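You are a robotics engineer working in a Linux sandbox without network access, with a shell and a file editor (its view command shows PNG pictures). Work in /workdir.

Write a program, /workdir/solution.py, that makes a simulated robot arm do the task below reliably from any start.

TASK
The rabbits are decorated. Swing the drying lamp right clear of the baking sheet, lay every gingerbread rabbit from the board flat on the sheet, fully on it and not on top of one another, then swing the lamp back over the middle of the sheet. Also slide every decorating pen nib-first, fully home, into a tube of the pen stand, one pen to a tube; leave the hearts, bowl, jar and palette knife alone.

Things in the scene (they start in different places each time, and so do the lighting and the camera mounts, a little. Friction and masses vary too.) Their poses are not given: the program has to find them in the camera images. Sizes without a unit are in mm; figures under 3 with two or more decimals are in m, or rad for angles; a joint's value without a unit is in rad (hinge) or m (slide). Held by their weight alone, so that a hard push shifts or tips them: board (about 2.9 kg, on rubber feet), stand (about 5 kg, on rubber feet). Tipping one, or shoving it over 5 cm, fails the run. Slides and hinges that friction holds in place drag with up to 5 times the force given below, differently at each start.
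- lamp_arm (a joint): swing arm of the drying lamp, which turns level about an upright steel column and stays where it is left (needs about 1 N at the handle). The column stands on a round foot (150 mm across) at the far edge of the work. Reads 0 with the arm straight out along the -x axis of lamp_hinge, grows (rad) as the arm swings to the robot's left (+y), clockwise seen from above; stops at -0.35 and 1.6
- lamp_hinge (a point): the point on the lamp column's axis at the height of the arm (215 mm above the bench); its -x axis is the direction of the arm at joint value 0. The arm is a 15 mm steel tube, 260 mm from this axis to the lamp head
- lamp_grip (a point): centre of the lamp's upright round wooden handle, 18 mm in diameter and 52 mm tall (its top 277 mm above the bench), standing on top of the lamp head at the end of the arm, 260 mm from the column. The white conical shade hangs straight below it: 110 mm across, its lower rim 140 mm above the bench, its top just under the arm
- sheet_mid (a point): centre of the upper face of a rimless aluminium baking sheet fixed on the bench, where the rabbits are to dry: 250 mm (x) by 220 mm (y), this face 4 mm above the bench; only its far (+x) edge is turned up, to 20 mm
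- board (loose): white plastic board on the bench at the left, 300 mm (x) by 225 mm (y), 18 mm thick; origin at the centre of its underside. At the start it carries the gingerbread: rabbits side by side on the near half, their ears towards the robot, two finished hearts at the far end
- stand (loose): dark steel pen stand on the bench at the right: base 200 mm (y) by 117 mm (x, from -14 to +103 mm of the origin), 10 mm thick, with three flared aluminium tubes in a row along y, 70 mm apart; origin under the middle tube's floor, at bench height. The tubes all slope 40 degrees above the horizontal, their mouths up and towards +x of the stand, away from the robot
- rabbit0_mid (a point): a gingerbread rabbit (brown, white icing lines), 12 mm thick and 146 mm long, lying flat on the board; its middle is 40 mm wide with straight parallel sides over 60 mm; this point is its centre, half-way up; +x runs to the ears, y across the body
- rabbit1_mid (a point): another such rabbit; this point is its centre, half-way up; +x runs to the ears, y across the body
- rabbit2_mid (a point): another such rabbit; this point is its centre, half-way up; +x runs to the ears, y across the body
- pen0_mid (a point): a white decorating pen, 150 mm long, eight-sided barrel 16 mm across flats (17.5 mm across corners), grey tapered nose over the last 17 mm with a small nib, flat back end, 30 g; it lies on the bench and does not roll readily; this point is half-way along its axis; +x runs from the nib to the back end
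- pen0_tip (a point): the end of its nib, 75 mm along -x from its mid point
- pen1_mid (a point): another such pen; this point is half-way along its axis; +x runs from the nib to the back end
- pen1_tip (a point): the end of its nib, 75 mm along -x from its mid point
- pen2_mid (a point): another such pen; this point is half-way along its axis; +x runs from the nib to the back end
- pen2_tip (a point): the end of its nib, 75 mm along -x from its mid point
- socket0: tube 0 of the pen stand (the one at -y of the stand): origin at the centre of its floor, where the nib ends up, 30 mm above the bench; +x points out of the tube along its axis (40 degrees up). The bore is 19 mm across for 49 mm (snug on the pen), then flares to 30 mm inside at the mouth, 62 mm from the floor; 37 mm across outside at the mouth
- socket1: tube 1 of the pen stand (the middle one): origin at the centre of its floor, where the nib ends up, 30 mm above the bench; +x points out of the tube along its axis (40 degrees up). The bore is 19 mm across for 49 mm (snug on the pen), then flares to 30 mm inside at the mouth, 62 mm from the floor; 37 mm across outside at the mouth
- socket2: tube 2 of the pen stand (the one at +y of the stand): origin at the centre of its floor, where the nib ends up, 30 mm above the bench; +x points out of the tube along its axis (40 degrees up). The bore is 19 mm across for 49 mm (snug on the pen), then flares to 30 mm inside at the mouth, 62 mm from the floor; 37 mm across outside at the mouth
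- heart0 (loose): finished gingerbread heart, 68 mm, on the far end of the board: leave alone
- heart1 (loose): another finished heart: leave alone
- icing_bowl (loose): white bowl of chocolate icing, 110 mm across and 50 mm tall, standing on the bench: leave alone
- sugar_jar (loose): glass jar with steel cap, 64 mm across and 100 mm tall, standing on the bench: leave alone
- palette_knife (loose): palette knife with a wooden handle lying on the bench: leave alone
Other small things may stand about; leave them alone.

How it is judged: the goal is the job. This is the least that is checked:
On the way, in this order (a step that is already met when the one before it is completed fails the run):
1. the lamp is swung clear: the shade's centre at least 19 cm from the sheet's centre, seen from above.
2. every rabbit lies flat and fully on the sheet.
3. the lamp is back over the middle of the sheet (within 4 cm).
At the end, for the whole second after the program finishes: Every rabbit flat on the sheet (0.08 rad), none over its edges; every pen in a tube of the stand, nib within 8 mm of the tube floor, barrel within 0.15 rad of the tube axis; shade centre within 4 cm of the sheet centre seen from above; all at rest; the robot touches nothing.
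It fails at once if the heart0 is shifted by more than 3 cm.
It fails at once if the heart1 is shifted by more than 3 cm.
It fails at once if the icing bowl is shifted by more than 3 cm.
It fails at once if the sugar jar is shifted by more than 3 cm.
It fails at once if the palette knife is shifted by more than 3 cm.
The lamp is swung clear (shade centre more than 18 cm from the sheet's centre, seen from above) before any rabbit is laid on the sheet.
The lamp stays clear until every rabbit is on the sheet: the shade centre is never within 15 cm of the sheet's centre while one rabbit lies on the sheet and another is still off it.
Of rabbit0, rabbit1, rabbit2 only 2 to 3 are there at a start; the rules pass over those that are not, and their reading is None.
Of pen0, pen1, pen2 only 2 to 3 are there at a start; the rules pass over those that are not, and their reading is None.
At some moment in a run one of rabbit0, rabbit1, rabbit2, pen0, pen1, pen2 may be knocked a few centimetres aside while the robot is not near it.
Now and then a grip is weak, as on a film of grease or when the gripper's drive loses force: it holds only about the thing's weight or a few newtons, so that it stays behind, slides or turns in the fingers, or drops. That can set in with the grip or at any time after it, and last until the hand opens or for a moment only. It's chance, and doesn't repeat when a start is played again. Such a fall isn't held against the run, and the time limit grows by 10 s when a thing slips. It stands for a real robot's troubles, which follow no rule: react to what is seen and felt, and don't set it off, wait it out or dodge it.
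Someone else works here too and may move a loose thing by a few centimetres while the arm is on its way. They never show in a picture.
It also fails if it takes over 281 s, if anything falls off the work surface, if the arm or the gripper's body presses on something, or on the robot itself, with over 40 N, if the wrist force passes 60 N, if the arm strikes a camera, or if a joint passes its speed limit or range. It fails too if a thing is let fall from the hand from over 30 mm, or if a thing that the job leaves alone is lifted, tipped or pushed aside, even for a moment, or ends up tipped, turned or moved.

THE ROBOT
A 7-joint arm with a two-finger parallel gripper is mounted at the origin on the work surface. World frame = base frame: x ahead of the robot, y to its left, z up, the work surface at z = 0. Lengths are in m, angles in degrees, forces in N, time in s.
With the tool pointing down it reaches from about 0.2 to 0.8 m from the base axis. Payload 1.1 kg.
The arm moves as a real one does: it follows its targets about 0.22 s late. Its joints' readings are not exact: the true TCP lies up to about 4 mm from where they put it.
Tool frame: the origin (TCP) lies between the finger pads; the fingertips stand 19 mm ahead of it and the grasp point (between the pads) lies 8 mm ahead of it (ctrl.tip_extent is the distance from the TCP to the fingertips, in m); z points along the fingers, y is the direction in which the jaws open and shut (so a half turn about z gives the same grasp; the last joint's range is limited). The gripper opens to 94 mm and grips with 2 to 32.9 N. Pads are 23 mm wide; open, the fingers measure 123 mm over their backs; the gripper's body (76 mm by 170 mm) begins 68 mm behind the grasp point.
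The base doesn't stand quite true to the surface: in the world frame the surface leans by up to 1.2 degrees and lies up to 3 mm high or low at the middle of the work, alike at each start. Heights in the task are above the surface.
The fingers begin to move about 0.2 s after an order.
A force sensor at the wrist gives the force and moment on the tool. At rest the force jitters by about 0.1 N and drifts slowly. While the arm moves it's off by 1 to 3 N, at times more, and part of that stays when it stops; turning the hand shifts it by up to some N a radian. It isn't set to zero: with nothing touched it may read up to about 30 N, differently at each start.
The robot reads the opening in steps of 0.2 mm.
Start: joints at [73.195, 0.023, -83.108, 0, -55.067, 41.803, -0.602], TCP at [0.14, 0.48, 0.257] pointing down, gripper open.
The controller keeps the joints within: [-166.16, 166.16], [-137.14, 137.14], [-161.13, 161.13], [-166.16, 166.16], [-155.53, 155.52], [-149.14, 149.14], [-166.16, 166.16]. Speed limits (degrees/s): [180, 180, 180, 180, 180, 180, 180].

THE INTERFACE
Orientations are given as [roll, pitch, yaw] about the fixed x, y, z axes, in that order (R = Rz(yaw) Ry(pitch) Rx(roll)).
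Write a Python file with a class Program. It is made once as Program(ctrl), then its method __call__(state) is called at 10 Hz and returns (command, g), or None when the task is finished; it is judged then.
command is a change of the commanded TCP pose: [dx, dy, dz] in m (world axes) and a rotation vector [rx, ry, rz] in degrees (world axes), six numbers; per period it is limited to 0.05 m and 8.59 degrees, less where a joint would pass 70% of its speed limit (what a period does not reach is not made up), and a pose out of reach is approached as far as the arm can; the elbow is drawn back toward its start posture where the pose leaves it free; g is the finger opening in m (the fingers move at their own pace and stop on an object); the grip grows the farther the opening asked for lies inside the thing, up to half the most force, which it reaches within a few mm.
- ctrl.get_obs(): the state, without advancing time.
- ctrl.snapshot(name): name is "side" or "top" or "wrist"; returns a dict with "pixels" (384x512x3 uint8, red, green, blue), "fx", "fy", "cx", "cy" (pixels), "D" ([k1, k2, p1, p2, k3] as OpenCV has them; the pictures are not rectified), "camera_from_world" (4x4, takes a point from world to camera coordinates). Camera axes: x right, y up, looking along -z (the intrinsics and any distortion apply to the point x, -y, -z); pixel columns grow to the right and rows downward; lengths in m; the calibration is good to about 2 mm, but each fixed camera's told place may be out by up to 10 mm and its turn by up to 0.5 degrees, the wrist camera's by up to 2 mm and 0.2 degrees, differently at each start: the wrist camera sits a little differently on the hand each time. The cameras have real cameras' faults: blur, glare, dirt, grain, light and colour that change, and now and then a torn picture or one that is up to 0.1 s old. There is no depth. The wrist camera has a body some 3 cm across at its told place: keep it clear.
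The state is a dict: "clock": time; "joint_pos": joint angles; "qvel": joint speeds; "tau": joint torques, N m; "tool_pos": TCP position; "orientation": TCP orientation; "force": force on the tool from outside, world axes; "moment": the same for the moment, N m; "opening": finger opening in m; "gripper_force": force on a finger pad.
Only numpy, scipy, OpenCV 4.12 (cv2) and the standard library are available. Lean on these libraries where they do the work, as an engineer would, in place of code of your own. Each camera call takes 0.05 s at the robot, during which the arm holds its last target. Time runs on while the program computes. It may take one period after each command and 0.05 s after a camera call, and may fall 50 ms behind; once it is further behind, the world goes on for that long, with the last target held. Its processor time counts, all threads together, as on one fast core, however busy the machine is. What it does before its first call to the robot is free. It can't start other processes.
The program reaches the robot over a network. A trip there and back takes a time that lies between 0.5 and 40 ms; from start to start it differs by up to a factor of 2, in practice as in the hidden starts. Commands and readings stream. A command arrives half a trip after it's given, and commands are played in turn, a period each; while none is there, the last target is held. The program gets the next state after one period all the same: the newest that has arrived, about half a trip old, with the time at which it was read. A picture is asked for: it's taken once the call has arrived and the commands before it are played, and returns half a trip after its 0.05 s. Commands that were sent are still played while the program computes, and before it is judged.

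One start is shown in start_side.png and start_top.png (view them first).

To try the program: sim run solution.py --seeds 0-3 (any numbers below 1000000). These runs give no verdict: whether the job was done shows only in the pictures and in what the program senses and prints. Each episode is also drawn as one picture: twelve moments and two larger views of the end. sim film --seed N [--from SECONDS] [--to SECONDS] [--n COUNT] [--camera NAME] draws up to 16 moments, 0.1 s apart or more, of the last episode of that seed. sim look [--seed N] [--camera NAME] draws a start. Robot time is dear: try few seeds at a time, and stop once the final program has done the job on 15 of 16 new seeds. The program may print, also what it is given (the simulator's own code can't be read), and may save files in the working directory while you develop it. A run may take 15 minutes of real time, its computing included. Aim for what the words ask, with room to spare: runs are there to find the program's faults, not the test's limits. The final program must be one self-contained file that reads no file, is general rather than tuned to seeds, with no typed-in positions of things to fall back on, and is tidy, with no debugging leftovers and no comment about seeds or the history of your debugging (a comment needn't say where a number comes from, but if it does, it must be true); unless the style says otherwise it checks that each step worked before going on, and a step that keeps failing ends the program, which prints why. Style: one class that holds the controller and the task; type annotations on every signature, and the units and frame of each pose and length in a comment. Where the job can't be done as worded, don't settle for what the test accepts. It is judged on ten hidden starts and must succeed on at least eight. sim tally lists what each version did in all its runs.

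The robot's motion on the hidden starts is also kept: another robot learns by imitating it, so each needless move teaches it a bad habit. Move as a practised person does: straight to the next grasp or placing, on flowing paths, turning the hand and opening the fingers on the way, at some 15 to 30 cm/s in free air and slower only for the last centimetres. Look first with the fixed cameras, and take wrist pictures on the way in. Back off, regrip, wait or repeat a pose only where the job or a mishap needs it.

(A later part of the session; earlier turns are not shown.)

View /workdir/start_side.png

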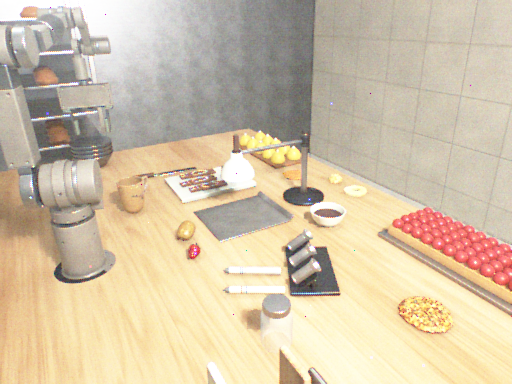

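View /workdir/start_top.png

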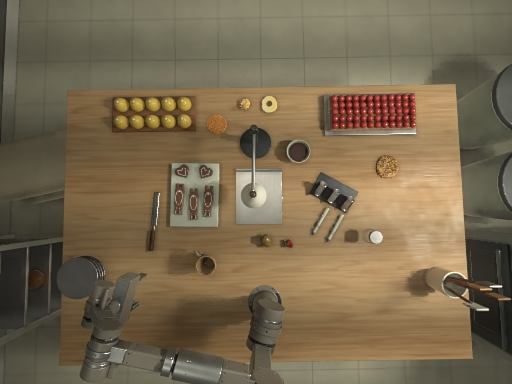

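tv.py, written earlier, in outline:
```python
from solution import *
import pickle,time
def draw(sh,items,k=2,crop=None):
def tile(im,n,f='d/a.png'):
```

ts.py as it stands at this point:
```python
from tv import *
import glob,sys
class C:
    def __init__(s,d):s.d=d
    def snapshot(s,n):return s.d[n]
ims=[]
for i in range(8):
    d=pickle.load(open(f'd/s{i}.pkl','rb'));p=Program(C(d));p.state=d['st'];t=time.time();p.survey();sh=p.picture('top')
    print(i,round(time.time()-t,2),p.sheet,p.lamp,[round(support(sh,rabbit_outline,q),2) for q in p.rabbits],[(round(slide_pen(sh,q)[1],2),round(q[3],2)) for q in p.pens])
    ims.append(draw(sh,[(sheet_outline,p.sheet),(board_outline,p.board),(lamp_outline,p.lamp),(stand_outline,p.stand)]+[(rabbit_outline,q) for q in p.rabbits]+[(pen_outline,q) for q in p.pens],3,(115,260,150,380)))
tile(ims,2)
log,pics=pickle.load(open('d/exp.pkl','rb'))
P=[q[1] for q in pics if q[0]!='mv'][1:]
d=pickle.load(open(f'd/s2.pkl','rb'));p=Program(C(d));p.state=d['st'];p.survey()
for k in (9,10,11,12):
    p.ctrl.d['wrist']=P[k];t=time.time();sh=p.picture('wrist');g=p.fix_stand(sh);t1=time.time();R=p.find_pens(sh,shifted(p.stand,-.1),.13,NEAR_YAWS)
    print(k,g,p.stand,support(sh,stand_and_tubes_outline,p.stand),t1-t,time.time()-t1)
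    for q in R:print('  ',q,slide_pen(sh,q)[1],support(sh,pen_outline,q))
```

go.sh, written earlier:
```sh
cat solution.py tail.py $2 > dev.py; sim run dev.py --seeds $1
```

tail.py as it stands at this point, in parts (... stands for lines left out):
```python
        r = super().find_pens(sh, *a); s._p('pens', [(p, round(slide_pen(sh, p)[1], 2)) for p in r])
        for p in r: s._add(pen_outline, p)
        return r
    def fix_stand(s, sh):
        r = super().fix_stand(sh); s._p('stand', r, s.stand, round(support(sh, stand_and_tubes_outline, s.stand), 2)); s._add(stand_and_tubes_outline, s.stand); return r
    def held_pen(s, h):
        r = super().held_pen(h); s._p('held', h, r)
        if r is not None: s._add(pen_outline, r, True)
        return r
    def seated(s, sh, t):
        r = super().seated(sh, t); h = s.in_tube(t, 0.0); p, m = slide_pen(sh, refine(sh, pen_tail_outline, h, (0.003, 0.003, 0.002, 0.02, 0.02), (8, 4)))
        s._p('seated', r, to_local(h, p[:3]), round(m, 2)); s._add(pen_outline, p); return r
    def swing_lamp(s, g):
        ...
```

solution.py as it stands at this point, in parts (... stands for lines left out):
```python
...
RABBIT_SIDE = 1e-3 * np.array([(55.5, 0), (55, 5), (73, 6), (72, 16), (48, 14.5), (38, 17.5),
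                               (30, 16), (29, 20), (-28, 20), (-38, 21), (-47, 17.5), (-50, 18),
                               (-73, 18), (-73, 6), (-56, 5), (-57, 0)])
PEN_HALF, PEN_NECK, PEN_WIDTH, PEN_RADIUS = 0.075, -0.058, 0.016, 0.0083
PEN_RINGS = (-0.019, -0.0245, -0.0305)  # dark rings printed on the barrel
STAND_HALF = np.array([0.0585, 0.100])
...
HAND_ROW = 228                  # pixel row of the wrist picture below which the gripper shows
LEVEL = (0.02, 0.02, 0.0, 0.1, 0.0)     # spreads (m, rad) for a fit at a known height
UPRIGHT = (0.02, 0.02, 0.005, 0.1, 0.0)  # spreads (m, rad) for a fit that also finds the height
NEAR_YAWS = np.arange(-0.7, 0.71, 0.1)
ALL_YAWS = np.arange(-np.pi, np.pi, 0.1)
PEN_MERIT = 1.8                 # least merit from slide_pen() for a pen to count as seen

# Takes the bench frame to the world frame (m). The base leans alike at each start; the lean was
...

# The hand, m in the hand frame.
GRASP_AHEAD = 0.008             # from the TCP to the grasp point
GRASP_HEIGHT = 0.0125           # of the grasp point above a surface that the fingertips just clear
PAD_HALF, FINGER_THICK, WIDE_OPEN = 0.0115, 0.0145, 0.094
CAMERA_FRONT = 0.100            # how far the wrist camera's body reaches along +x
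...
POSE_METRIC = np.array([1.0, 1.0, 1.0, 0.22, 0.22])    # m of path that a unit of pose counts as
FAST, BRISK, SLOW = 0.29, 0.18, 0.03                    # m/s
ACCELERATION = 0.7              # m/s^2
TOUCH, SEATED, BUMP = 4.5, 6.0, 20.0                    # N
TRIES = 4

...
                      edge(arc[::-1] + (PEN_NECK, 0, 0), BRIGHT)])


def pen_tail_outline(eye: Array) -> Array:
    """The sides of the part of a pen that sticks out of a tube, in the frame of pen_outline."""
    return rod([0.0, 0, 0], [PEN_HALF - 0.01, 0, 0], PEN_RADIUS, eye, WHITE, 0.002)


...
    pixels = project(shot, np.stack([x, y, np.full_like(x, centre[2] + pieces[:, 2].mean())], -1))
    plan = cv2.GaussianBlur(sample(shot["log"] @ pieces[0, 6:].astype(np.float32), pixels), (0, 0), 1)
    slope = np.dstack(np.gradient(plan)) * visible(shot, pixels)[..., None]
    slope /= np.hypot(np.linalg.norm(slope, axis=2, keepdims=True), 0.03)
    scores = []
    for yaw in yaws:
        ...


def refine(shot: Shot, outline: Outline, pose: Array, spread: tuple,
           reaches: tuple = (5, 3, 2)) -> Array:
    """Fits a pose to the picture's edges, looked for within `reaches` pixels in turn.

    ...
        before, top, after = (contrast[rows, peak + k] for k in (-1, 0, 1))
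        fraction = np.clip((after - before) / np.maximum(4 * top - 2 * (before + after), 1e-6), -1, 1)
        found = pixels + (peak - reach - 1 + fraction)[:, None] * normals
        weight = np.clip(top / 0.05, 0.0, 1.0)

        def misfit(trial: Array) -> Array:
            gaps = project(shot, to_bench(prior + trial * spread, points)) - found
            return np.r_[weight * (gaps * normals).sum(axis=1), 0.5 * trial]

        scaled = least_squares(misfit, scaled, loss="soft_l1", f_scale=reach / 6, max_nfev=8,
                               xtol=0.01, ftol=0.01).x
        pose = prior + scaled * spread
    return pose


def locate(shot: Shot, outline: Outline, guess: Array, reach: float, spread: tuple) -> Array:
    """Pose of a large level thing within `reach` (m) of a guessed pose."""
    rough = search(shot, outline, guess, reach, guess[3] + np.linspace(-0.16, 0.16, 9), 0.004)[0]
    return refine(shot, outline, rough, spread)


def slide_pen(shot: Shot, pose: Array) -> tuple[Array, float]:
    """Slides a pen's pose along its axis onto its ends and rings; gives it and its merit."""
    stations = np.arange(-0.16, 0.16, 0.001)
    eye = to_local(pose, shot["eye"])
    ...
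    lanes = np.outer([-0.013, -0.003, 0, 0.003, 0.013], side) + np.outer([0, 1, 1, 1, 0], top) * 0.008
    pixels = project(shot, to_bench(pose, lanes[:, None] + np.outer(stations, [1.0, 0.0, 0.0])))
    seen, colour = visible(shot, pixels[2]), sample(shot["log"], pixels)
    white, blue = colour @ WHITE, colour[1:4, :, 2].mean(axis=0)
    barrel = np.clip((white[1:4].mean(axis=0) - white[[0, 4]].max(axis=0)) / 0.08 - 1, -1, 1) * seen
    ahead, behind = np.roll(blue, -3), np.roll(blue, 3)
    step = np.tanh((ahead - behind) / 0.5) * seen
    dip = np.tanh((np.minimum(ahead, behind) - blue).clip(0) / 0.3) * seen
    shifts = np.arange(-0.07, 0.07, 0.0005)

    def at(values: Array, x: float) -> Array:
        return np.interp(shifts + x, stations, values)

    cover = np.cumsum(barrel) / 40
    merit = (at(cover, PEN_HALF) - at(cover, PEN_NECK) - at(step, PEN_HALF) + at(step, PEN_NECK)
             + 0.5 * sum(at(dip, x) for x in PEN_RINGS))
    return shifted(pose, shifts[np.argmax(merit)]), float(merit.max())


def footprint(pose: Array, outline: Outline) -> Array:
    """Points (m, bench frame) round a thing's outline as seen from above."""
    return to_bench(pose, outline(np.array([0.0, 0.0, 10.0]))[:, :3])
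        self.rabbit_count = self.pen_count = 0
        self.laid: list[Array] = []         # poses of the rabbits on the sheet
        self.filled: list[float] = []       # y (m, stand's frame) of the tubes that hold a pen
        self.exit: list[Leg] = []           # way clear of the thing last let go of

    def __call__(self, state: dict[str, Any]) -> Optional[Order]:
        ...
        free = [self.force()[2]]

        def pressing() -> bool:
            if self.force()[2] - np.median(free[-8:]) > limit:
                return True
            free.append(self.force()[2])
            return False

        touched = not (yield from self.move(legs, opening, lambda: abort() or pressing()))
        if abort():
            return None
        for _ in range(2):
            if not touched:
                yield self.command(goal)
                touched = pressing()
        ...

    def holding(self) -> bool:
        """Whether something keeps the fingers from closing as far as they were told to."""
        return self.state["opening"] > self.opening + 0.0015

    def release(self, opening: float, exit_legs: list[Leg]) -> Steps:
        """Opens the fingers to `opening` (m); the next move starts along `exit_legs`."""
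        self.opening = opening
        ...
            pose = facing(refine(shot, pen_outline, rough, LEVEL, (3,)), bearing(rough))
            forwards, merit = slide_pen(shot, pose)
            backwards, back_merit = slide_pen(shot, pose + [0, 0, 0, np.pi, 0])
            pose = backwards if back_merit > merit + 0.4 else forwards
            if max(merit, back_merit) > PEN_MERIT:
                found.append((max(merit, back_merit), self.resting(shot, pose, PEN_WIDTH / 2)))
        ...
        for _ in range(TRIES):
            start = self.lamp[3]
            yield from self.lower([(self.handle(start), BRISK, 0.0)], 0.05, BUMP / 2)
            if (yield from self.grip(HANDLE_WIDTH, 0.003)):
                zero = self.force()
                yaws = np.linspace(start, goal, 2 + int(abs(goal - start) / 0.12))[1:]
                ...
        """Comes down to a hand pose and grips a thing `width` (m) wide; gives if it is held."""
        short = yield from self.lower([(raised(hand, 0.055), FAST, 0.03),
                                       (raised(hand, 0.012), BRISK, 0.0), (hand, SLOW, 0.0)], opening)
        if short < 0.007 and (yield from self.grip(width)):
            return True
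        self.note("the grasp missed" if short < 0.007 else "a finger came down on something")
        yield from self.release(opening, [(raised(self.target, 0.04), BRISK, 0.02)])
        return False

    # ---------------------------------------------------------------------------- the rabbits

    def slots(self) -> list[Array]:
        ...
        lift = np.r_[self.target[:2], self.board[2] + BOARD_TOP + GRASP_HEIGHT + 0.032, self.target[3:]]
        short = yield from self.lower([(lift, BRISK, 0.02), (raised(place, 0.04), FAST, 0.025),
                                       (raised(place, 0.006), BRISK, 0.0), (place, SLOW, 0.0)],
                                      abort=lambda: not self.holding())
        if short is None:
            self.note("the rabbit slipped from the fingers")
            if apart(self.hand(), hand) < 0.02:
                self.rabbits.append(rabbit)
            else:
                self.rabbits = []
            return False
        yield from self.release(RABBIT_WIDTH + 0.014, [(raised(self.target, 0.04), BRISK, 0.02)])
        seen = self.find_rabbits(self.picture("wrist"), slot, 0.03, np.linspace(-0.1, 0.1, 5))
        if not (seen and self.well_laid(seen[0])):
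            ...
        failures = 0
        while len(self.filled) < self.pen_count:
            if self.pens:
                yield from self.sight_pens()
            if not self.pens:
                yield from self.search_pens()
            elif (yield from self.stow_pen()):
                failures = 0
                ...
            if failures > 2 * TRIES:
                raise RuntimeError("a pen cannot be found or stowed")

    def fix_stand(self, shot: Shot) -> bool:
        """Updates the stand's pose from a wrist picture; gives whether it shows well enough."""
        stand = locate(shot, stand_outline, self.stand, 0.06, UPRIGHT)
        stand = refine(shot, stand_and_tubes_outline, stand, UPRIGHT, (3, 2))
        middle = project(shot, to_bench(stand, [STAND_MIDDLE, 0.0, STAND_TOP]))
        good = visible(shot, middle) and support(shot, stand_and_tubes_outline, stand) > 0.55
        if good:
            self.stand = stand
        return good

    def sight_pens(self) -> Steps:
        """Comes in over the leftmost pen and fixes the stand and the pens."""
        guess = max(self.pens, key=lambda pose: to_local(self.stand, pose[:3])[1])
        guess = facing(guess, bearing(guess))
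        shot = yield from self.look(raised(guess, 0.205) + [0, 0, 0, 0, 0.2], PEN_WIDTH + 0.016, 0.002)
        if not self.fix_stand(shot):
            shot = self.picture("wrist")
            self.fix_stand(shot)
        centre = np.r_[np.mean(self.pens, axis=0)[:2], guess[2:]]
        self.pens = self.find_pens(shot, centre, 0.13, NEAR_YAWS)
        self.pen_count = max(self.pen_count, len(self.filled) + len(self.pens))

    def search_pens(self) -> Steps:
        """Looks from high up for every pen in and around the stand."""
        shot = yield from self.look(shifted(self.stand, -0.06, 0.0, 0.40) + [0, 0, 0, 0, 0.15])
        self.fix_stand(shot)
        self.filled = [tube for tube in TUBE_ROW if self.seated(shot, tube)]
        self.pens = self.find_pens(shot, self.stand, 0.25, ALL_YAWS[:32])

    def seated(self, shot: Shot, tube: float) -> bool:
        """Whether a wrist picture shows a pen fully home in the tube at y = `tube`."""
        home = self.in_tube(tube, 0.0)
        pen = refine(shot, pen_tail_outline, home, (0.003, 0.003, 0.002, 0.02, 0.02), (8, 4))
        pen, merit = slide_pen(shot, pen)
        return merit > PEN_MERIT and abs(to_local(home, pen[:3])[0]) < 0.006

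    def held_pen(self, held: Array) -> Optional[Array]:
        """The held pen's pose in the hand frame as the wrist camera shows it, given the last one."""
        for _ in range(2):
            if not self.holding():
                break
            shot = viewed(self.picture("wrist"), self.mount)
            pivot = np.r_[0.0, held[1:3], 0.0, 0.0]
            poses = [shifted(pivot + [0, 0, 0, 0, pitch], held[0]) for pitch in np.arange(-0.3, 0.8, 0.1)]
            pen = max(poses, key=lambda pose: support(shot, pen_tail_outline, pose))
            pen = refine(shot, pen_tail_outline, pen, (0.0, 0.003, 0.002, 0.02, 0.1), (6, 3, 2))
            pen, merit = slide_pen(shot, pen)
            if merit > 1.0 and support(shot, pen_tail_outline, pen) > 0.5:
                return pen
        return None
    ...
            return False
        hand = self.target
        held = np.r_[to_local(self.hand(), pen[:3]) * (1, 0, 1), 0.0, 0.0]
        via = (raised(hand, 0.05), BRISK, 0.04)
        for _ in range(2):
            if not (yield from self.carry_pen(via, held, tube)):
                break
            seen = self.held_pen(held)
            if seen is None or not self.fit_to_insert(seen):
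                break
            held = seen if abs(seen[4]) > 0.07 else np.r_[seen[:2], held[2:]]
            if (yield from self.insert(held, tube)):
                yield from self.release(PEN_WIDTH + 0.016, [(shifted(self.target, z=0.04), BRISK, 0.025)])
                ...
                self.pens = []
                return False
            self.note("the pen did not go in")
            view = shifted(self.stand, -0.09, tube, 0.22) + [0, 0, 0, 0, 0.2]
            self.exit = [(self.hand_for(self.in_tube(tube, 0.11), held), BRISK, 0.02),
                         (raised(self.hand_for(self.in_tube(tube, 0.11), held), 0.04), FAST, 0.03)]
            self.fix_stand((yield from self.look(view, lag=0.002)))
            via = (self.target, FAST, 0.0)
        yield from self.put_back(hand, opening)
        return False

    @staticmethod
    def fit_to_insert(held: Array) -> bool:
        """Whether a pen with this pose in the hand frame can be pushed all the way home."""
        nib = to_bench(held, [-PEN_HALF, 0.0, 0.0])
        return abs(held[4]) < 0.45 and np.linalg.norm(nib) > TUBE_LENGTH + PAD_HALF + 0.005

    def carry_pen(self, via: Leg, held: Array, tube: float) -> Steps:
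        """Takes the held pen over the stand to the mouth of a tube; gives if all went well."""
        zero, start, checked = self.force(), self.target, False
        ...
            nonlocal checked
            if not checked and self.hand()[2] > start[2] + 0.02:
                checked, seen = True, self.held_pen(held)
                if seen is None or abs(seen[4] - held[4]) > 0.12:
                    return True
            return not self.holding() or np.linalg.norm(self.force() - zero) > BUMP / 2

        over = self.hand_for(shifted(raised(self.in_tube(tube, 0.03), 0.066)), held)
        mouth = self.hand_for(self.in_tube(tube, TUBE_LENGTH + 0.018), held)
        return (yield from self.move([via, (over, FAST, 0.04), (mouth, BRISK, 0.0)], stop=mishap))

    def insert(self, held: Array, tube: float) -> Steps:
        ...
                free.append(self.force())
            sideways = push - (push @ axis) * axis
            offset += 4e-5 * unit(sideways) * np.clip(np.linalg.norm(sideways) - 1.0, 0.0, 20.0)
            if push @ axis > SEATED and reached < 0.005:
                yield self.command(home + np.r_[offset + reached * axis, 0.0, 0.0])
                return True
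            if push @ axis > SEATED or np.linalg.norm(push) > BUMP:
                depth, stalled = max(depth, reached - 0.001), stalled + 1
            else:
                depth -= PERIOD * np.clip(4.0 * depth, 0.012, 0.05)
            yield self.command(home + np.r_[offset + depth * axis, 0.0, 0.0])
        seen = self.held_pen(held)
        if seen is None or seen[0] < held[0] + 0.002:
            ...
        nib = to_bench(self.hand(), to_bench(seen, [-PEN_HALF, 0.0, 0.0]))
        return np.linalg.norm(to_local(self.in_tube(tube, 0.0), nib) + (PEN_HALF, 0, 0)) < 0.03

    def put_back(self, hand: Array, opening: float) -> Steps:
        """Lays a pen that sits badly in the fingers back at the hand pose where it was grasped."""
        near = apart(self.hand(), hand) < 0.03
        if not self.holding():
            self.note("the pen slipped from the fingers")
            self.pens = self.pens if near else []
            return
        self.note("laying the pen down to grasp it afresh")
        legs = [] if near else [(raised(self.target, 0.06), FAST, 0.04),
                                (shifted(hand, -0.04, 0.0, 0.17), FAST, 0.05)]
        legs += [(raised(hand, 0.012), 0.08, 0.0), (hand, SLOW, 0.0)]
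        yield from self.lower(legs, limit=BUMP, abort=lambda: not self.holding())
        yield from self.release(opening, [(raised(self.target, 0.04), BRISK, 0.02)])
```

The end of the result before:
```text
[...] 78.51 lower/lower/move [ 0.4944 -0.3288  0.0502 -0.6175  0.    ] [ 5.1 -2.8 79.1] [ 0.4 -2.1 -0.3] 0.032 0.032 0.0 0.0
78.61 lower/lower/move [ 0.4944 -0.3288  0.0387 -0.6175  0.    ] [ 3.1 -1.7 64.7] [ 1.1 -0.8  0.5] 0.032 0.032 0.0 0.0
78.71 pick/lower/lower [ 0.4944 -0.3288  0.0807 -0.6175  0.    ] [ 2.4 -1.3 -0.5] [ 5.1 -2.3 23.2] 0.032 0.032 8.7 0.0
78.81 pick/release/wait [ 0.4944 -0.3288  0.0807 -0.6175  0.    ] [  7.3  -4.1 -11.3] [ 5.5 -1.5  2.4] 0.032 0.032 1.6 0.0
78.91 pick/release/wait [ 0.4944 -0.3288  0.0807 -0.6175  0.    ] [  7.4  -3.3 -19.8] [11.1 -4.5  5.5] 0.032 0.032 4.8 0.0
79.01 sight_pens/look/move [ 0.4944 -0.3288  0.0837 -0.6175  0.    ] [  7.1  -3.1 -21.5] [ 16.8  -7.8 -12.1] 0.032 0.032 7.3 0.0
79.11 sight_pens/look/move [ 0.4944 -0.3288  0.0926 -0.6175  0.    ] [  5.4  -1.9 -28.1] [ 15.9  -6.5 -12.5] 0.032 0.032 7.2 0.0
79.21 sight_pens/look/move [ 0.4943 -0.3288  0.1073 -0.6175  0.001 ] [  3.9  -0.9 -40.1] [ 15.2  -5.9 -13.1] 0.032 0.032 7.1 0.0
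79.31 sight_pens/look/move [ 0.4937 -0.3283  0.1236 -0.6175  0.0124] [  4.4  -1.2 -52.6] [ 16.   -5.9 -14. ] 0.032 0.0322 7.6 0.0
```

```bash
cd /workdir; cat > ed.py <<'E'
s=open('solution.py').read()
def rep(a,b):
    global s
    assert s.count(a)==1,(s.count(a),a)
    s=s.replace(a,b)
def cut(a,b,new):
    global s
    i=s.index(a);j=s.index(b,i);s=s[:i]+new+s[j:]
def save():open('solution.py','w').write(s)
E
python3 - <<'E'
from ed import *
rep('0.016, 0.0083','0.016, 0.008')
cut('        def misfit(','        pose = prior + scaled','''        def misfit(trial: Array) -> Array:
            gaps = project(shot, to_bench(prior + trial * spread, points)) - found
            return np.r_[weight * soft * np.arcsinh((gaps * normals).sum(axis=1) / soft), trial]

        scaled = least_squares(misfit, scaled, method="lm", xtol=0.003, ftol=0.003).x
''')
rep("        weight = np.clip(top / 0.05, 0.0, 1.0)\n","        weight, soft = np.clip(top / 0.05, 0.0, 1.0), reach / 4\n")
rep("reaches: tuple = (5, 3, 2)","reaches: tuple = (7, 5, 3, 2)")
rep("guess[3] + np.linspace(-0.16, 0.16, 9), 0.004)[0]","guess[3] + np.linspace(-0.18, 0.18, 13), 0.003)[0]")
rep("keepdims=True), 0.03)","keepdims=True), 0.05)")
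rep('''onto its ends and rings; gives it and its merit."""''','''onto its ends and rings.

    Gives the new pose and its merit, which is near 1 if all that is in view looks like a pen.
    """''')
rep("step = np.tanh((ahead - behind) / 0.5) * seen","step = np.tanh((ahead - behind) / 0.2) * seen")
rep("clip(0) / 0.3) * seen","clip(0) / 0.2) * seen")
cut("    cover = np.cumsum","def footprint",'''    def total(sides: Array, rises: Array, falls: Array, dips: Array) -> Array:
        cover = np.cumsum(sides) / 40
        return (at(cover, PEN_HALF) - at(cover, PEN_NECK) + at(rises, PEN_NECK) + at(falls, PEN_HALF)
                + 0.3 * sum(at(dips, x) for x in PEN_RINGS))

    score, most = total(barrel, step, -step, dip), total(*[seen.astype(float)] * 4)
    best = np.argmax(score)
    return shifted(pose, shifts[best]), float(score[best] / max(most[best], 2.2))


''')
rep("PEN_MERIT = 1.8 ","PEN_MERIT = 0.6 ")
rep("back_merit > merit + 0.4","back_merit > merit + 0.08")
save()
E
cat > t2.py <<'E'
from tv import *
import sys,solution
class C:
    def snapshot(s,n):return s.d
def load(p):
    P=Program(C());P.ctrl.d=p['snap'];P.__dict__.update(pickle.loads(pickle.dumps(p['mem'])));P.holding=lambda:True
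    return P,P.picture(p['cam'])
if __name__=='__main__':
  d=pickle.load(open(sys.argv[1],'rb'))
  for p in d['pics']:
    P,sh=load(p)
    if p['who'][1] in('sight_pens','search_pens') and p['t']<62:
        t=time.time();a=locate(sh,stand_outline,P.stand,.06,UPRIGHT);b=refine(sh,stand_and_tubes_outline,a,UPRIGHT,(3,2));t=time.time()-t
        print(round(p['t'],1),a,b,round(support(sh,stand_and_tubes_outline,b),2),round(t,3))
        P.stand=b;P.filled=[]
        print('     ',[(q,round(slide_pen(sh,q)[1],2),round(support(sh,pen_outline,q),2)) for q in P.find_pens(sh,shifted(b,-.05),.25,ALL_YAWS[:32])])
        for y in TUBE_ROW:
            h=P.in_tube(y,0.);r=refine(sh,pen_tail_outline,h,(0.002,0.002,0.001,0.02,0.02),(8,4,2));q,m=slide_pen(sh,r);print('        tube',y,to_local(h,q[:3]),q[3:]-h[3:],round(m,2),round(support(sh,pen_tail_outline,r),2))
    if p['who'][0]=='held_pen':print(round(p['t'],1),'held',P.held_pen(np.array([-.013,0,-.0055,0,0])))
    if p['who'][0]=='stow_pen':
        for y in TUBE_ROW:
            h=P.in_tube(y,0.);r=refine(sh,pen_tail_outline,h,(0.002,0.002,0.001,0.02,0.02),(8,4,2));q,m=slide_pen(sh,r);print(round(p['t'],1),'tube',y,to_local(h,q[:3]),q[3:]-h[3:],round(m,2),round(support(sh,pen_tail_outline,r),2))
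E
sed -i 's/if merit > 1.0 and support/if merit > 0.4 and support/' solution.py
python3 t2.py d/r3297_21363.pkl; python3 ts.py | head -8 | sed 's/np.float64//g'
```

```text
31.5 [ 0.4499 -0.2934 -0.0013 -0.6331  0.    ] [ 0.4498 -0.2933 -0.0006 -0.6346  0.    ] 0.92 0.066
      [(array([ 0.3601, -0.2373,  0.0074, -0.4556,  0.    ]), 0.98, 1.0), (array([ 0.318 , -0.3009,  0.0074, -0.8653,  0.    ]), 0.96, 1.0), (array([ 0.4052, -0.1836,  0.0074, -0.8335,  0.    ]), 0.96, 1.0)]
        tube 0.07 [-0.025   0.0004  0.    ] [0.0008 0.0001] 0.12 0.07
        tube 0.0 [-0.069  0.    -0.   ] [-0.  0.] 0.2 0.05
        tube -0.07 [ 0.052   0.0001 -0.    ] [ 0. -0.] 0.23 0.0
34.3 held [-0.0115 -0.0005 -0.0023 -0.0058 -0.2784]
36.4 [ 0.45   -0.2932 -0.0011 -0.6329  0.    ] [ 0.4498 -0.2932 -0.0004 -0.634   0.    ] 0.9 0.062
      [(array([ 0.3601, -0.2372,  0.0076, -0.4553,  0.    ]), 0.98, 1.0), (array([ 0.3182, -0.3007,  0.0076, -0.8643,  0.    ]), 0.96, 1.0)]
        tube 0.07 [ 0.0475 -0.0006 -0.    ] [-0.0013 -0.0001] 0.07 0.1
        tube 0.0 [-0.069   0.0003 -0.    ] [ 0.0004 -0.0001] 0.06 0.05
        tube -0.07 [ 0.052  -0.0001  0.    ] [-0.0001  0.0001] 0.21 0.0
39.3 held [-0.0094 -0.001  -0.0103  0.0038  0.1141]
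40.7 held [-0.006  -0.0011 -0.0116  0.0067  0.136 ]
43.9 tube 0.07 [-0.0351  0.0004  0.0001] [0.0015 0.001 ] 0.04 0.08
43.9 tube 0.0 [ 0.0037  0.0005 -0.0028] [ 0.0066 -0.0232] 0.95 1.0
43.9 tube -0.07 [-0.0701 -0.0004  0.0001] [-0.0019  0.0012] 0.0 0.12
46.0 [ 0.4518 -0.2924 -0.0021 -0.634   0.    ] [ 0.4511 -0.2928 -0.0007 -0.6326  0.    ] 0.89 0.057
      [(array([ 0.3198, -0.3002,  0.0073, -0.8572,  0.    ]), 0.98, 1.0), (array([ 0.577 , -0.3497,  0.0073,  2.7057,  0.    ]), 0.9, 0.9)]
        tube 0.07 [-0.0259 -0.0006 -0.0002] [-0.0009 -0.0006] 0.12 0.09
        tube 0.0 [ 0.0424 -0.0023 -0.0011] [-0.0194 -0.0107] 0.75 1.0
        tube -0.07 [0.039  0.0004 0.    ] [0.0007 0.0001] 0.04 0.08
48.8 held [-0.0109 -0.0004 -0.0033 -0.0005 -0.004 ]
50.2 held [-0.008  -0.0012 -0.012   0.0057  0.1224]
53.2 tube 0.07 [-0.0699 -0.0002 -0.0001] [-0.0005 -0.0006] 0.0 0.0
53.2 tube 0.0 [ 0.0029 -0.0021  0.0001] [-0.023  -0.0087] 0.96 0.93
53.2 tube -0.07 [ 0.0036  0.0006 -0.0026] [ 0.0016 -0.0211] 0.97 0.94
55.4 [ 0.4499 -0.2919 -0.0015 -0.633   0.    ] [ 0.4497 -0.292  -0.0006 -0.6336  0.    ] 0.92 0.058
      [(array([ 0.5279, -0.3515,  0.0174, -0.6355,  0.    ]), 0.58, 0.75)]
        tube 0.07 [-0.0704  0.0053  0.0006] [-0.0014 -0.0003] -0.12 0.18
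        tube 0.0 [ 0.0096  0.0004 -0.0002] [ 0.0037 -0.0019] 0.62 1.0
        tube -0.07 [ 0.0452  0.0016 -0.0005] [ 0.0109 -0.0047] 0.48 0.94
57.5 [ 0.4505 -0.2922  0.0012 -0.6205  0.    ] [ 0.4494 -0.2911  0.0039 -0.6245  0.    ] 0.87 0.062
      []
        tube 0.07 [-0.0636 -0.0004  0.0001] [-0.0005  0.0004] 0.16 0.05
        tube 0.0 [ 0.044 -0.     0.   ] [0. 0.] 0.36 0.0
        tube -0.07 [-0.07  0.    0.  ] [0. 0.] 0.0 0.0
59.4 [ 0.4498 -0.2921 -0.0007 -0.6313  0.    ] [ 0.4496 -0.2921 -0.0004 -0.6333  0.    ] 0.92 0.06
      []
        tube 0.07 [-0.0704  0.0063  0.0006] [0.0002 0.0001] -0.15 0.22
        tube 0.0 [ 0.0101  0.0004 -0.0001] [ 0.0037 -0.0016] 0.6 0.99
        tube -0.07 [ 0.0462  0.0016 -0.0005] [ 0.0116 -0.0051] 0.47 0.9
61.5 [ 0.4538 -0.2922  0.0006 -0.5736  0.    ] [ 0.4495 -0.2914  0.0037 -0.6234  0.    ] 0.87 0.064
      []
        tube 0.07 [ 0.0552  0.0011 -0.0003] [ 0.0009 -0.0005] -0.05 0.05
        tube 0.0 [ 0.039  0.    -0.   ] [0. 0.] 0.35 0.0
        tube -0.07 [-0.07 -0.    0.  ] [0. 0.] 0.0 0.0
0 0.42 [ 0.5194  0.0403  0.     -0.0549  0.    ] [ 0.7661  0.0235  0.     -0.2414  0.    ] [0.86, 0.84, 0.71] [(0.86, (-0.68)), (0.86, (-0.53))]
1 0.3 [0.4905 0.0487 0.     0.0525 0.    ] [0.7516 0.051  0.     0.1669 0.    ] [0.95, 0.94, 0.92] [(0.85, (-0.5)), (0.84, (-0.51)), (0.84, (-0.8))]
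2 0.29 [0.4777 0.0133 0.     0.0314 0.    ] [0.7395 0.0174 0.     0.2493 0.    ] [0.88, 0.86, 0.87] [(0.86, (-0.82)), (0.85, (-0.44)), (0.83, (-0.85))]
3 0.3 [ 0.5103  0.0523  0.     -0.0127  0.    ] [ 0.7713  0.0314  0.     -0.1123  0.    ] [0.93, 0.91] [(0.87, (-0.66)), (0.86, (-0.89)), (0.86, (-0.37))]
4 0.36 [ 0.5002  0.0282  0.     -0.0675  0.    ] [ 0.7533  0.0277  0.     -0.0988  0.    ] [0.94, 0.89, 0.89] [(0.86, (-0.73)), (0.85, (-0.57))]
5 0.35 [ 0.5085  0.0383  0.     -0.0752  0.    ] [0.7708 0.0341 0.     0.2389 0.    ] [0.91, 0.92, 0.88] [(0.85, (-0.66)), (0.84, (-0.61)), (0.84, (-0.33))]
6 0.31 [0.5032 0.0318 0.     0.0094 0.    ] [ 0.7579  0.0254  0.     -0.2994  0.    ] [0.93, 0.91] [(0.86, (-0.73)), (0.86, (-0.48))]
7 0.36 [0.5141 0.0269 0.     0.0041 0.    ] [0.7621 0.0366 0.     0.0945 0.    ] [0.87, 0.88, 0.86] [(0.87, (-0.44)), (0.86, (-0.62))]
```

```bash
cd /workdir; cat > t3.py <<'E'
from t2 import *
d=pickle.load(open(sys.argv[1],'rb'));ims=[]
for p in d['pics']:
    if p['who'][0] in('held_pen','stow_pen'):
        P,sh=load(p);sh=viewed(sh,P.mount);h=np.array([-.013,-.001,-.0055,0,0])
        ims.append(draw(sh,[(pen_outline,h)],6,(95,240,235,300)))
        c=edge_profiles(sh,pen_tail_outline,h,5)[0];n=len(c)//2;print(round(p['t'],1),c[:n].mean(0).round(2),c[n:].mean(0).round(2))
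tile(ims[:8],4)
E
python3 t3.py d/r3297_21363.pkl
```

View /workdir/d/a.png

```text
34.3 [ 0.01  0.04  0.13  0.16  0.1   0.03  0.01  0.   -0.   -0.   -0.01] [ 0.    0.    0.    0.04  0.14  0.22  0.15  0.04  0.   -0.   -0.01]
39.3 [ 0.    0.    0.02  0.06  0.12  0.12  0.06  0.02  0.    0.   -0.  ] [-0.    0.   -0.    0.    0.01  0.06  0.05 -0.01  0.02  0.04  0.01]
40.7 [-0.    0.    0.02  0.07  0.13  0.12  0.06  0.02  0.01  0.   -0.  ] [ 0.    0.    0.    0.    0.02  0.06  0.04 -0.05 -0.    0.04  0.01]
43.9 [ 0.03  0.08  0.13  0.11  0.06  0.02  0.   -0.   -0.   -0.   -0.  ] [ 0.    0.   -0.    0.    0.02  0.07  0.04 -0.    0.04  0.03  0.01]
48.8 [-0.    0.    0.02  0.07  0.15  0.13  0.05  0.02  0.01  0.    0.  ] [ 0.    0.   -0.   -0.    0.01  0.08  0.13  0.11  0.07  0.03  0.02]
50.2 [-0.    0.    0.02  0.06  0.13  0.12  0.05  0.02  0.    0.    0.  ] [ 0.01  0.   -0.    0.    0.03  0.08  0.02 -0.03  0.04  0.04  0.01]
53.2 [ 0.03  0.07  0.1   0.08  0.05  0.02  0.    0.   -0.   -0.   -0.  ] [0.01 0.   0.   0.01 0.03 0.05 0.02 0.   0.04 0.04 0.01]
```

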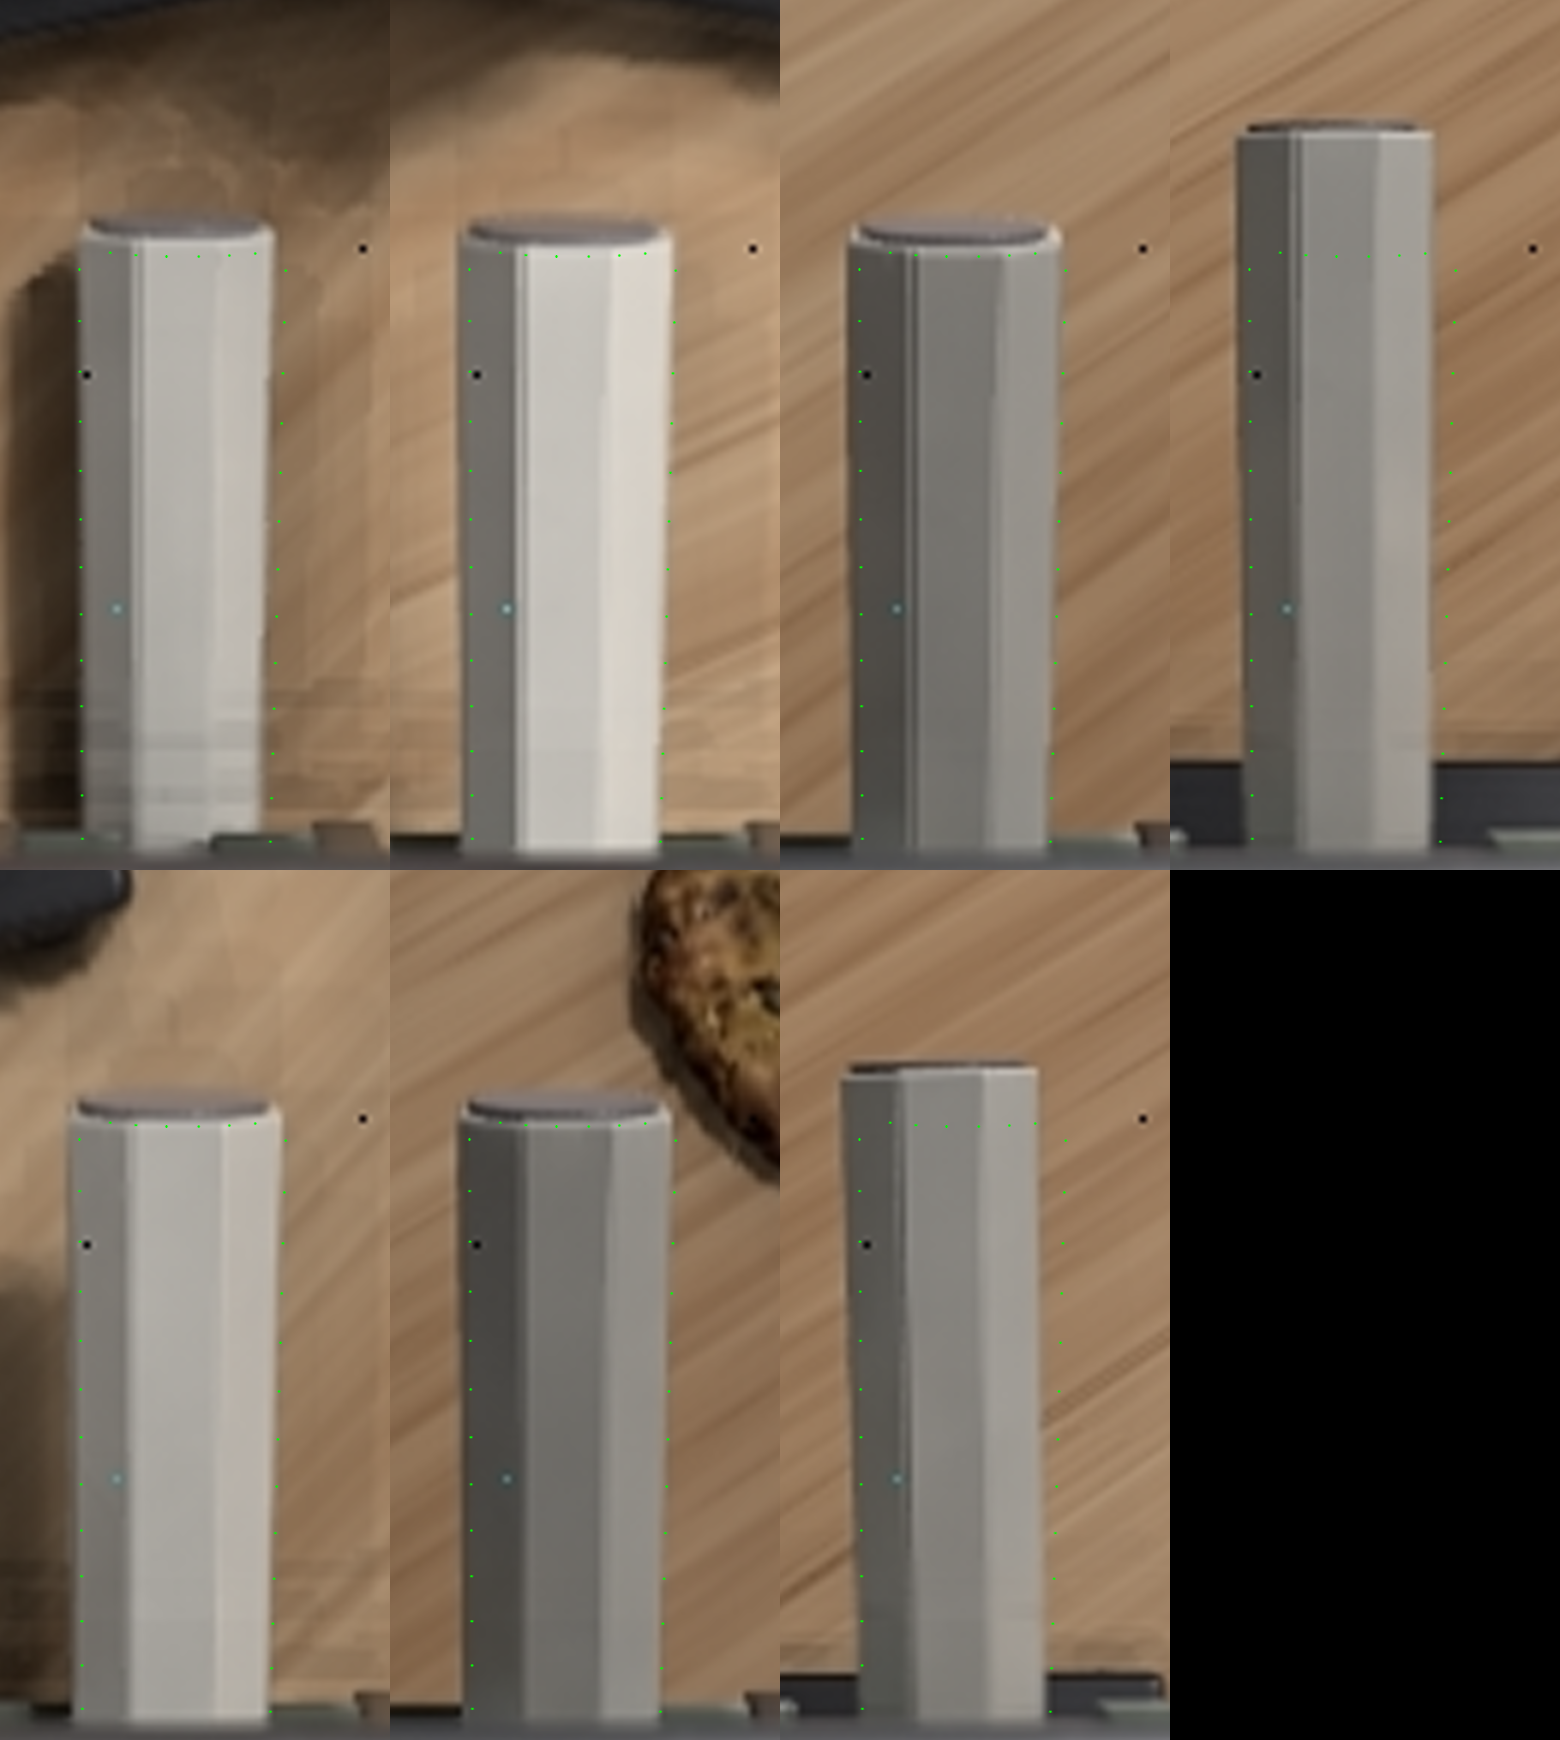

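```bash
cd /workdir; python3 - <<'E'
from ed import *
rep("[PEN_HALF - 0.01, 0, 0], PEN_RADIUS, eye, WHITE, 0.002)","[PEN_HALF - 0.01, 0, 0], PEN_RADIUS, eye, GREY, 0.002)")
rep('''def pen_tail_outline(eye: Array) -> Array:
    """The sides of the part of a pen that sticks out of a tube, in the frame of pen_outline."""
''','''def stowed_outline(eye: Array) -> Array:
    """Sides of the part of a pen that sticks out of a tube, in the frame of pen_outline."""
    return rod([0.005, 0, 0], [PEN_HALF - 0.01, 0, 0], PEN_RADIUS, eye, WHITE, 0.003)


def pen_tail_outline(eye: Array) -> Array:
    """Sides of a pen's back half, told by colour alone as the hand shades it; frame as above."""
''')
rep("    white, blue = colour @ WHITE, colour[1:4, :, 2].mean(axis=0)\n","    white, blue = colour @ WHITE, colour[1:4].mean(axis=0) @ (-0.3, 0.0, 1.0)\n")
rep("GRASP_HEIGHT = 0.0125 ","GRASP_HEIGHT = 0.0130 ")
rep("            if self.force()[2] - np.median(free[-8:]) > limit:","            descending = self.hand()[2] > self.target[2]\n            if descending and self.force()[2] - np.median(free[-6:]) > limit:")
rep("self.opening + 0.0015","self.opening + 0.0004")
rep("self.grip(HANDLE_WIDTH, 0.003)","self.grip(HANDLE_WIDTH, 0.0013)")
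rep('''    def release(self''','''    def loosening(self, start: Array) -> bool:
        """Whether the grip has gone weak with the hand still close over the pose it gripped at."""
        return self.state["gripper_force"] < WEAK_GRIP and apart(self.hand(), start) < 0.015

    def release(self''')
rep("TOUCH, SEATED, BUMP = 4.5, 6.0, 20.0                    # N","TOUCH, SEATED, BUMP, WEAK_GRIP = 4.5, 5.0, 20.0, 5.0     # N")
rep('''        if short < 0.007 and (yield from self.grip(width)):
            return True
''','''        if short < 0.007 and (yield from self.grip(width)):
            return True
''')
rep("abort=lambda: not self.holding())\n        if short is None:\n","abort=lambda: not self.holding() or self.loosening(hand))\n        if short is None:\n")
cut('''            self.note("the rabbit slipped from''','''        yield from self.release(RABBIT_WIDTH + 0.014''','''            stayed = yield from self.put_back(hand, opening)
            self.rabbits = self.rabbits + [rabbit] if stayed else []
            return False
''')
rep("        if abort():\n            return None\n","        if touched and abort():\n            return None\n")
cut("    def put_back(","@@@" if False else "        yield from self.release(opening, [(raised(self.target, 0.04), BRISK, 0.02)])\n" ,"@@")  if False else None
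s0=__import__('ed')
s0.s=s0.s[:s0.s.index("\n    def put_back(")]
rep('''    # ---------------------------------------------------------------------------- the rabbits''','''    def put_back(self, hand: Array, opening: float) -> Steps:
        """After a slip, lays what is still held back at the hand pose where it was grasped.

        Gives whether the thing ended up close to that place.
        """
        self.note("the grip slipped")
        legs = [(raised(hand, 0.012), BRISK / 2, 0.0), (hand, SLOW, 0.0)]
        if apart(self.hand(), hand) > 0.04:
            legs = [(raised(self.target, 0.06), FAST, 0.04),
                    (shifted(hand, -0.04, 0.0, 0.17), FAST, 0.05)] + legs
        elif self.hand()[2] < hand[2] + 0.012:
            legs = legs[1:]
        if self.holding():
            yield from self.lower(legs, limit=BUMP / 2, abort=lambda: not self.holding())
        if self.holding():
            yield from self.release(opening, [(raised(self.target, 0.04), BRISK, 0.02)])
        return apart(self.hand(), hand) < 0.04

    # ---------------------------------------------------------------------------- the rabbits''')
rep('''        yield from self.put_back(hand, opening)
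        return False

    @static''','''        if not (yield from self.put_back(hand, opening)):
            self.pens = []
        return False

    @static''')
rep("            return not self.holding() or np.linalg.norm(self.force() - zero) > BUMP / 2","""            return (not self.holding() or self.loosening(start)
                    or np.linalg.norm(self.force() - zero) > BUMP / 2)""")
rep("abs(seen[4] - held[4]) > 0.12","abs(seen[4] - held[4]) > 0.2")
rep("if abs(seen[4]) > 0.07 else","if abs(seen[4] - held[4]) > 0.1 else")
rep("reached < 0.005:","reached < 0.009:")
rep("np.clip(4.0 * depth, 0.012, 0.05)","np.clip(4.0 * (depth - 0.004), 0.012, 0.06)")
cut("    def fix_stand(","    def sight_pens",'''    def fix_stand(self, shot: Shot) -> bool:
        """Updates the stand's pose from a wrist picture; gives whether it shows well enough."""
        stand = locate(shot, stand_outline, self.stand, 0.06, UPRIGHT)
        stand = refine(shot, stand_and_tubes_outline, stand, UPRIGHT, (3, 2))
        in_view = visible(shot, project(shot, footprint(stand, stand_and_tubes_outline))).mean()
        if in_view < 0.85 or support(shot, stand_and_tubes_outline, stand) < 0.65:
            return False
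        self.stand, self.stand_fixed = stand, True
        return True

''')
rep("        self.exit: list[Leg] = []  ","        self.stand_fixed = False            # whether the stand's pose is fit to insert by\n        self.exit: list[Leg] = []  ")
rep('''        if not self.fix_stand(shot):
            shot = self.picture("wrist")
            self.fix_stand(shot)
''','''        self.fix_stand(shot)
''')
rep("raised(guess, 0.205) + [0, 0, 0, 0, 0.2]","raised(guess, 0.21) + [0, 0, 0, 0, 0.22]")
cut("    def search_pens(","    def held_pen",'''    def search_pens(self) -> Steps:
        """Looks from high up for every pen, before and beyond the stand as far as needed."""
        views = [shifted(self.stand, x, 0.0, 0.38) + [0, 0, 0, 0, 0.15] for x in (-0.21, -0.03)]
        for view in sorted(views, key=lambda pose: apart(pose, self.target)):
            shot = yield from self.look(view, lag=0.002)
            if self.fix_stand(shot):
                self.filled += [tube for tube in TUBE_ROW
                                if tube not in self.filled and self.occupied(shot, tube)]
            found = self.find_pens(shot, shifted(view, 0.08), 0.25, ALL_YAWS[:32])
            self.pens = [pose for pose in self.pens
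                         if all(apart(pose, other) > 0.02 for other in found)] + found
            if len(self.filled) + len(self.pens) >= self.pen_count:
                return

    def occupied(self, shot: Shot, tube: float) -> bool:
        """Whether a wrist picture from above shows a pen in the tube at y = `tube`."""
        pen = refine(shot, stowed_outline, self.in_tube(tube, 0.0), IN_TUBE, (4, 2))
        return support(shot, stowed_outline, pen) > 0.7

    def seated(self, shot: Shot, tube: float) -> bool:
        """Whether a wrist picture from close by shows a pen fully home in the tube at y = `tube`."""
        home = self.in_tube(tube, 0.0)
        pen, merit = slide_pen(shot, refine(shot, pen_tail_outline, home, IN_TUBE, (8, 4, 2)))
        return merit > 0.3 and abs(to_local(home, pen[:3])[0]) < 0.008

''')
rep("NEAR_YAWS =","IN_TUBE = (0.002, 0.002, 0.001, 0.02, 0.02)  # spreads (m, rad) for the play of a pen in its tube\nNEAR_YAWS =")
rep("(0.0, 0.003, 0.002, 0.02, 0.1), (6, 3, 2)","(0.0, 0.003, 0.0005, 0.01, 0.1), (6, 3, 2)")
rep("merit > 0.4 and support(shot, pen_tail_outline, pen) > 0.5","merit > 0.2 and support(shot, pen_tail_outline, pen) > 0.4")
cut("        for _ in range(2):\n            if not (yield from self.carry_pen","            seen = self.held_pen(held)",'''        self.exit = [(raised(hand, 0.05), BRISK, 0.04)]
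        for _ in range(2):
            if not self.stand_fixed:
                view = shifted(self.stand, -0.09, tube, 0.22) + [0, 0, 0, 0, 0.22]
                self.fix_stand((yield from self.look(view, lag=0.002)))
            if not (yield from self.carry_pen(held, tube)):
                break
''')
rep("        via = (raised(hand, 0.05), BRISK, 0.04)\n","")
cut('''            view = shifted(self.stand, -0.09, tube, 0.22) + [0, 0, 0, 0, 0.2]\n''',"        if not (yield from self.put_back(hand, opening)):\n            self.pens",'''            self.stand_fixed = False
            outside = self.hand_for(self.in_tube(tube, TUBE_LENGTH + 0.03), held)
            self.exit = [(outside, BRISK / 2, 0.015), (raised(outside, 0.06), FAST, 0.03)]
            if not self.holding():
                break
''')
rep("def carry_pen(self, via: Leg, held","def carry_pen(self, held")
rep("self.move([via, (over","self.move([(over")
rep("shifted(raised(self.in_tube(tube, 0.03), 0.066))","raised(self.in_tube(tube, 0.03), 0.066)")
save()
s=open('tail.py').read()
s=s.replace("(0.003, 0.003, 0.002, 0.02, 0.02), (8, 4)","IN_TUBE, (8, 4, 2)")
s+='''    def insert(s, held, tube):
        r = yield from super().insert(held, tube); h = s.hand_for(s.in_tube(tube, 0.0), held)
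        s._p('insert', r, 'offset', to_local(h, s.hand()[:3]), 'peakF', round(max(np.linalg.norm(l['st']['force'] - s._log[-22]['st']['force']) for l in s._log[-22:]), 1)); return r
'''
open('tail.py','w').write(s)
E
sed -i 's/(0.002,0.002,0.001,0.02,0.02)/IN_TUBE/' t2.py; python3 t2.py d/r3297_21363.pkl | grep -E "held|^[0-9.]+ tube"; sh go.sh 0-3
```

```text
34.3 held [-0.0115 -0.0006 -0.0019 -0.0032 -0.2499]
39.3 held [-0.009  -0.0005 -0.0052  0.0012  0.0674]
40.7 held [-0.0099 -0.0006 -0.0042 -0.0002 -0.0056]
43.9 tube 0.07 [-0.035  -0.0001 -0.    ] [-0.0002 -0.    ] 0.01 0.05
43.9 tube 0.0 [ 0.0035  0.0005 -0.0024] [ 0.0119 -0.0214] 0.95 0.96
43.9 tube -0.07 [-0.0701 -0.0004  0.0001] [-0.0005  0.0003] 0.0 0.07
48.8 held [-0.0089 -0.0004 -0.0039  0.0009  0.043 ]
50.2 held [-0.0099 -0.0007 -0.0042  0.0007 -0.0166]
53.2 tube 0.07 [-0.07   -0.0001 -0.    ] [-0.0002 -0.0002] 0.0 0.0
53.2 tube 0.0 [ 0.003  -0.0026  0.0014] [-0.0245  0.0031] 0.95 1.0
53.2 tube -0.07 [ 0.0034  0.0003 -0.0022] [ 0.0196 -0.0196] 0.97 1.0
seed 0: ran (84.88 s, 0.58 s of it while the program computed)
  peaks (forces smoothed over 0.04 s; joint_speed as a share of its limit): {'wrist_N': 17.55, 'joint_speed': 0.38}; upsets: ['rabbit1 knocked at 49.5 s']
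  printed:
    38.0 s: the pen did not go in
    44.6 s: the pen did not go in
    44.6 s: the grip slipped
    67.3 s: a rabbit is not seen in its place
    Done: 3 rabbits laid, 2 pens stowed, lamp back.
    LOG d/r8704_21809.pkl
seed 1: ran (71.77 s, 0.45 s of it while the program computed)
  peaks (forces smoothed over 0.04 s; joint_speed as a share of its limit): {'wrist_N': 20.59, 'joint_speed': 0.41}; upsets: ['pen0 knocked at 48.7 s']
  printed:
    63.8 s: the lamp did not come all the way
    Done: 3 rabbits laid, 3 pens stowed, lamp back.
    LOG d/r2084_21801.pkl
seed 2: ran (74.7 s, 0.53 s of it while the program computed)
  peaks (forces smoothed over 0.04 s; joint_speed as a share of its limit): {'wrist_N': 18.44, 'joint_speed': 0.48}; upsets: ['pen1 knocked at 61.2 s']
  printed:
    33.5 s: the grip slipped
    49.8 s: the grip slipped
    67.0 s: the lamp did not come all the way
    Done: 3 rabbits laid, 2 pens stowed, lamp back.
    LOG d/r42756_21786.pkl
seed 3: ran (71.07 s, 0.42 s of it while the program computed)
  peaks (forces smoothed over 0.04 s; joint_speed as a share of its limit): {'wrist_N': 20.18, 'joint_speed': 0.42}; upsets: ['pen2 knocked at 39.9 s']
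  printed:
    63.4 s: the lamp did not come all the way
    Done: 3 rabbits laid, 3 pens stowed, lamp back.
    LOG d/r3297_21807.pkl
seed 0 drawn, picture: /workdir/pics/film_14_0.png
seed 1 drawn, picture: /workdir/pics/film_14_1.png
seed 2 drawn, picture: /workdir/pics/film_14_2.png
seed 3 drawn, picture: /workdir/pics/film_14_3.png
4 run
```

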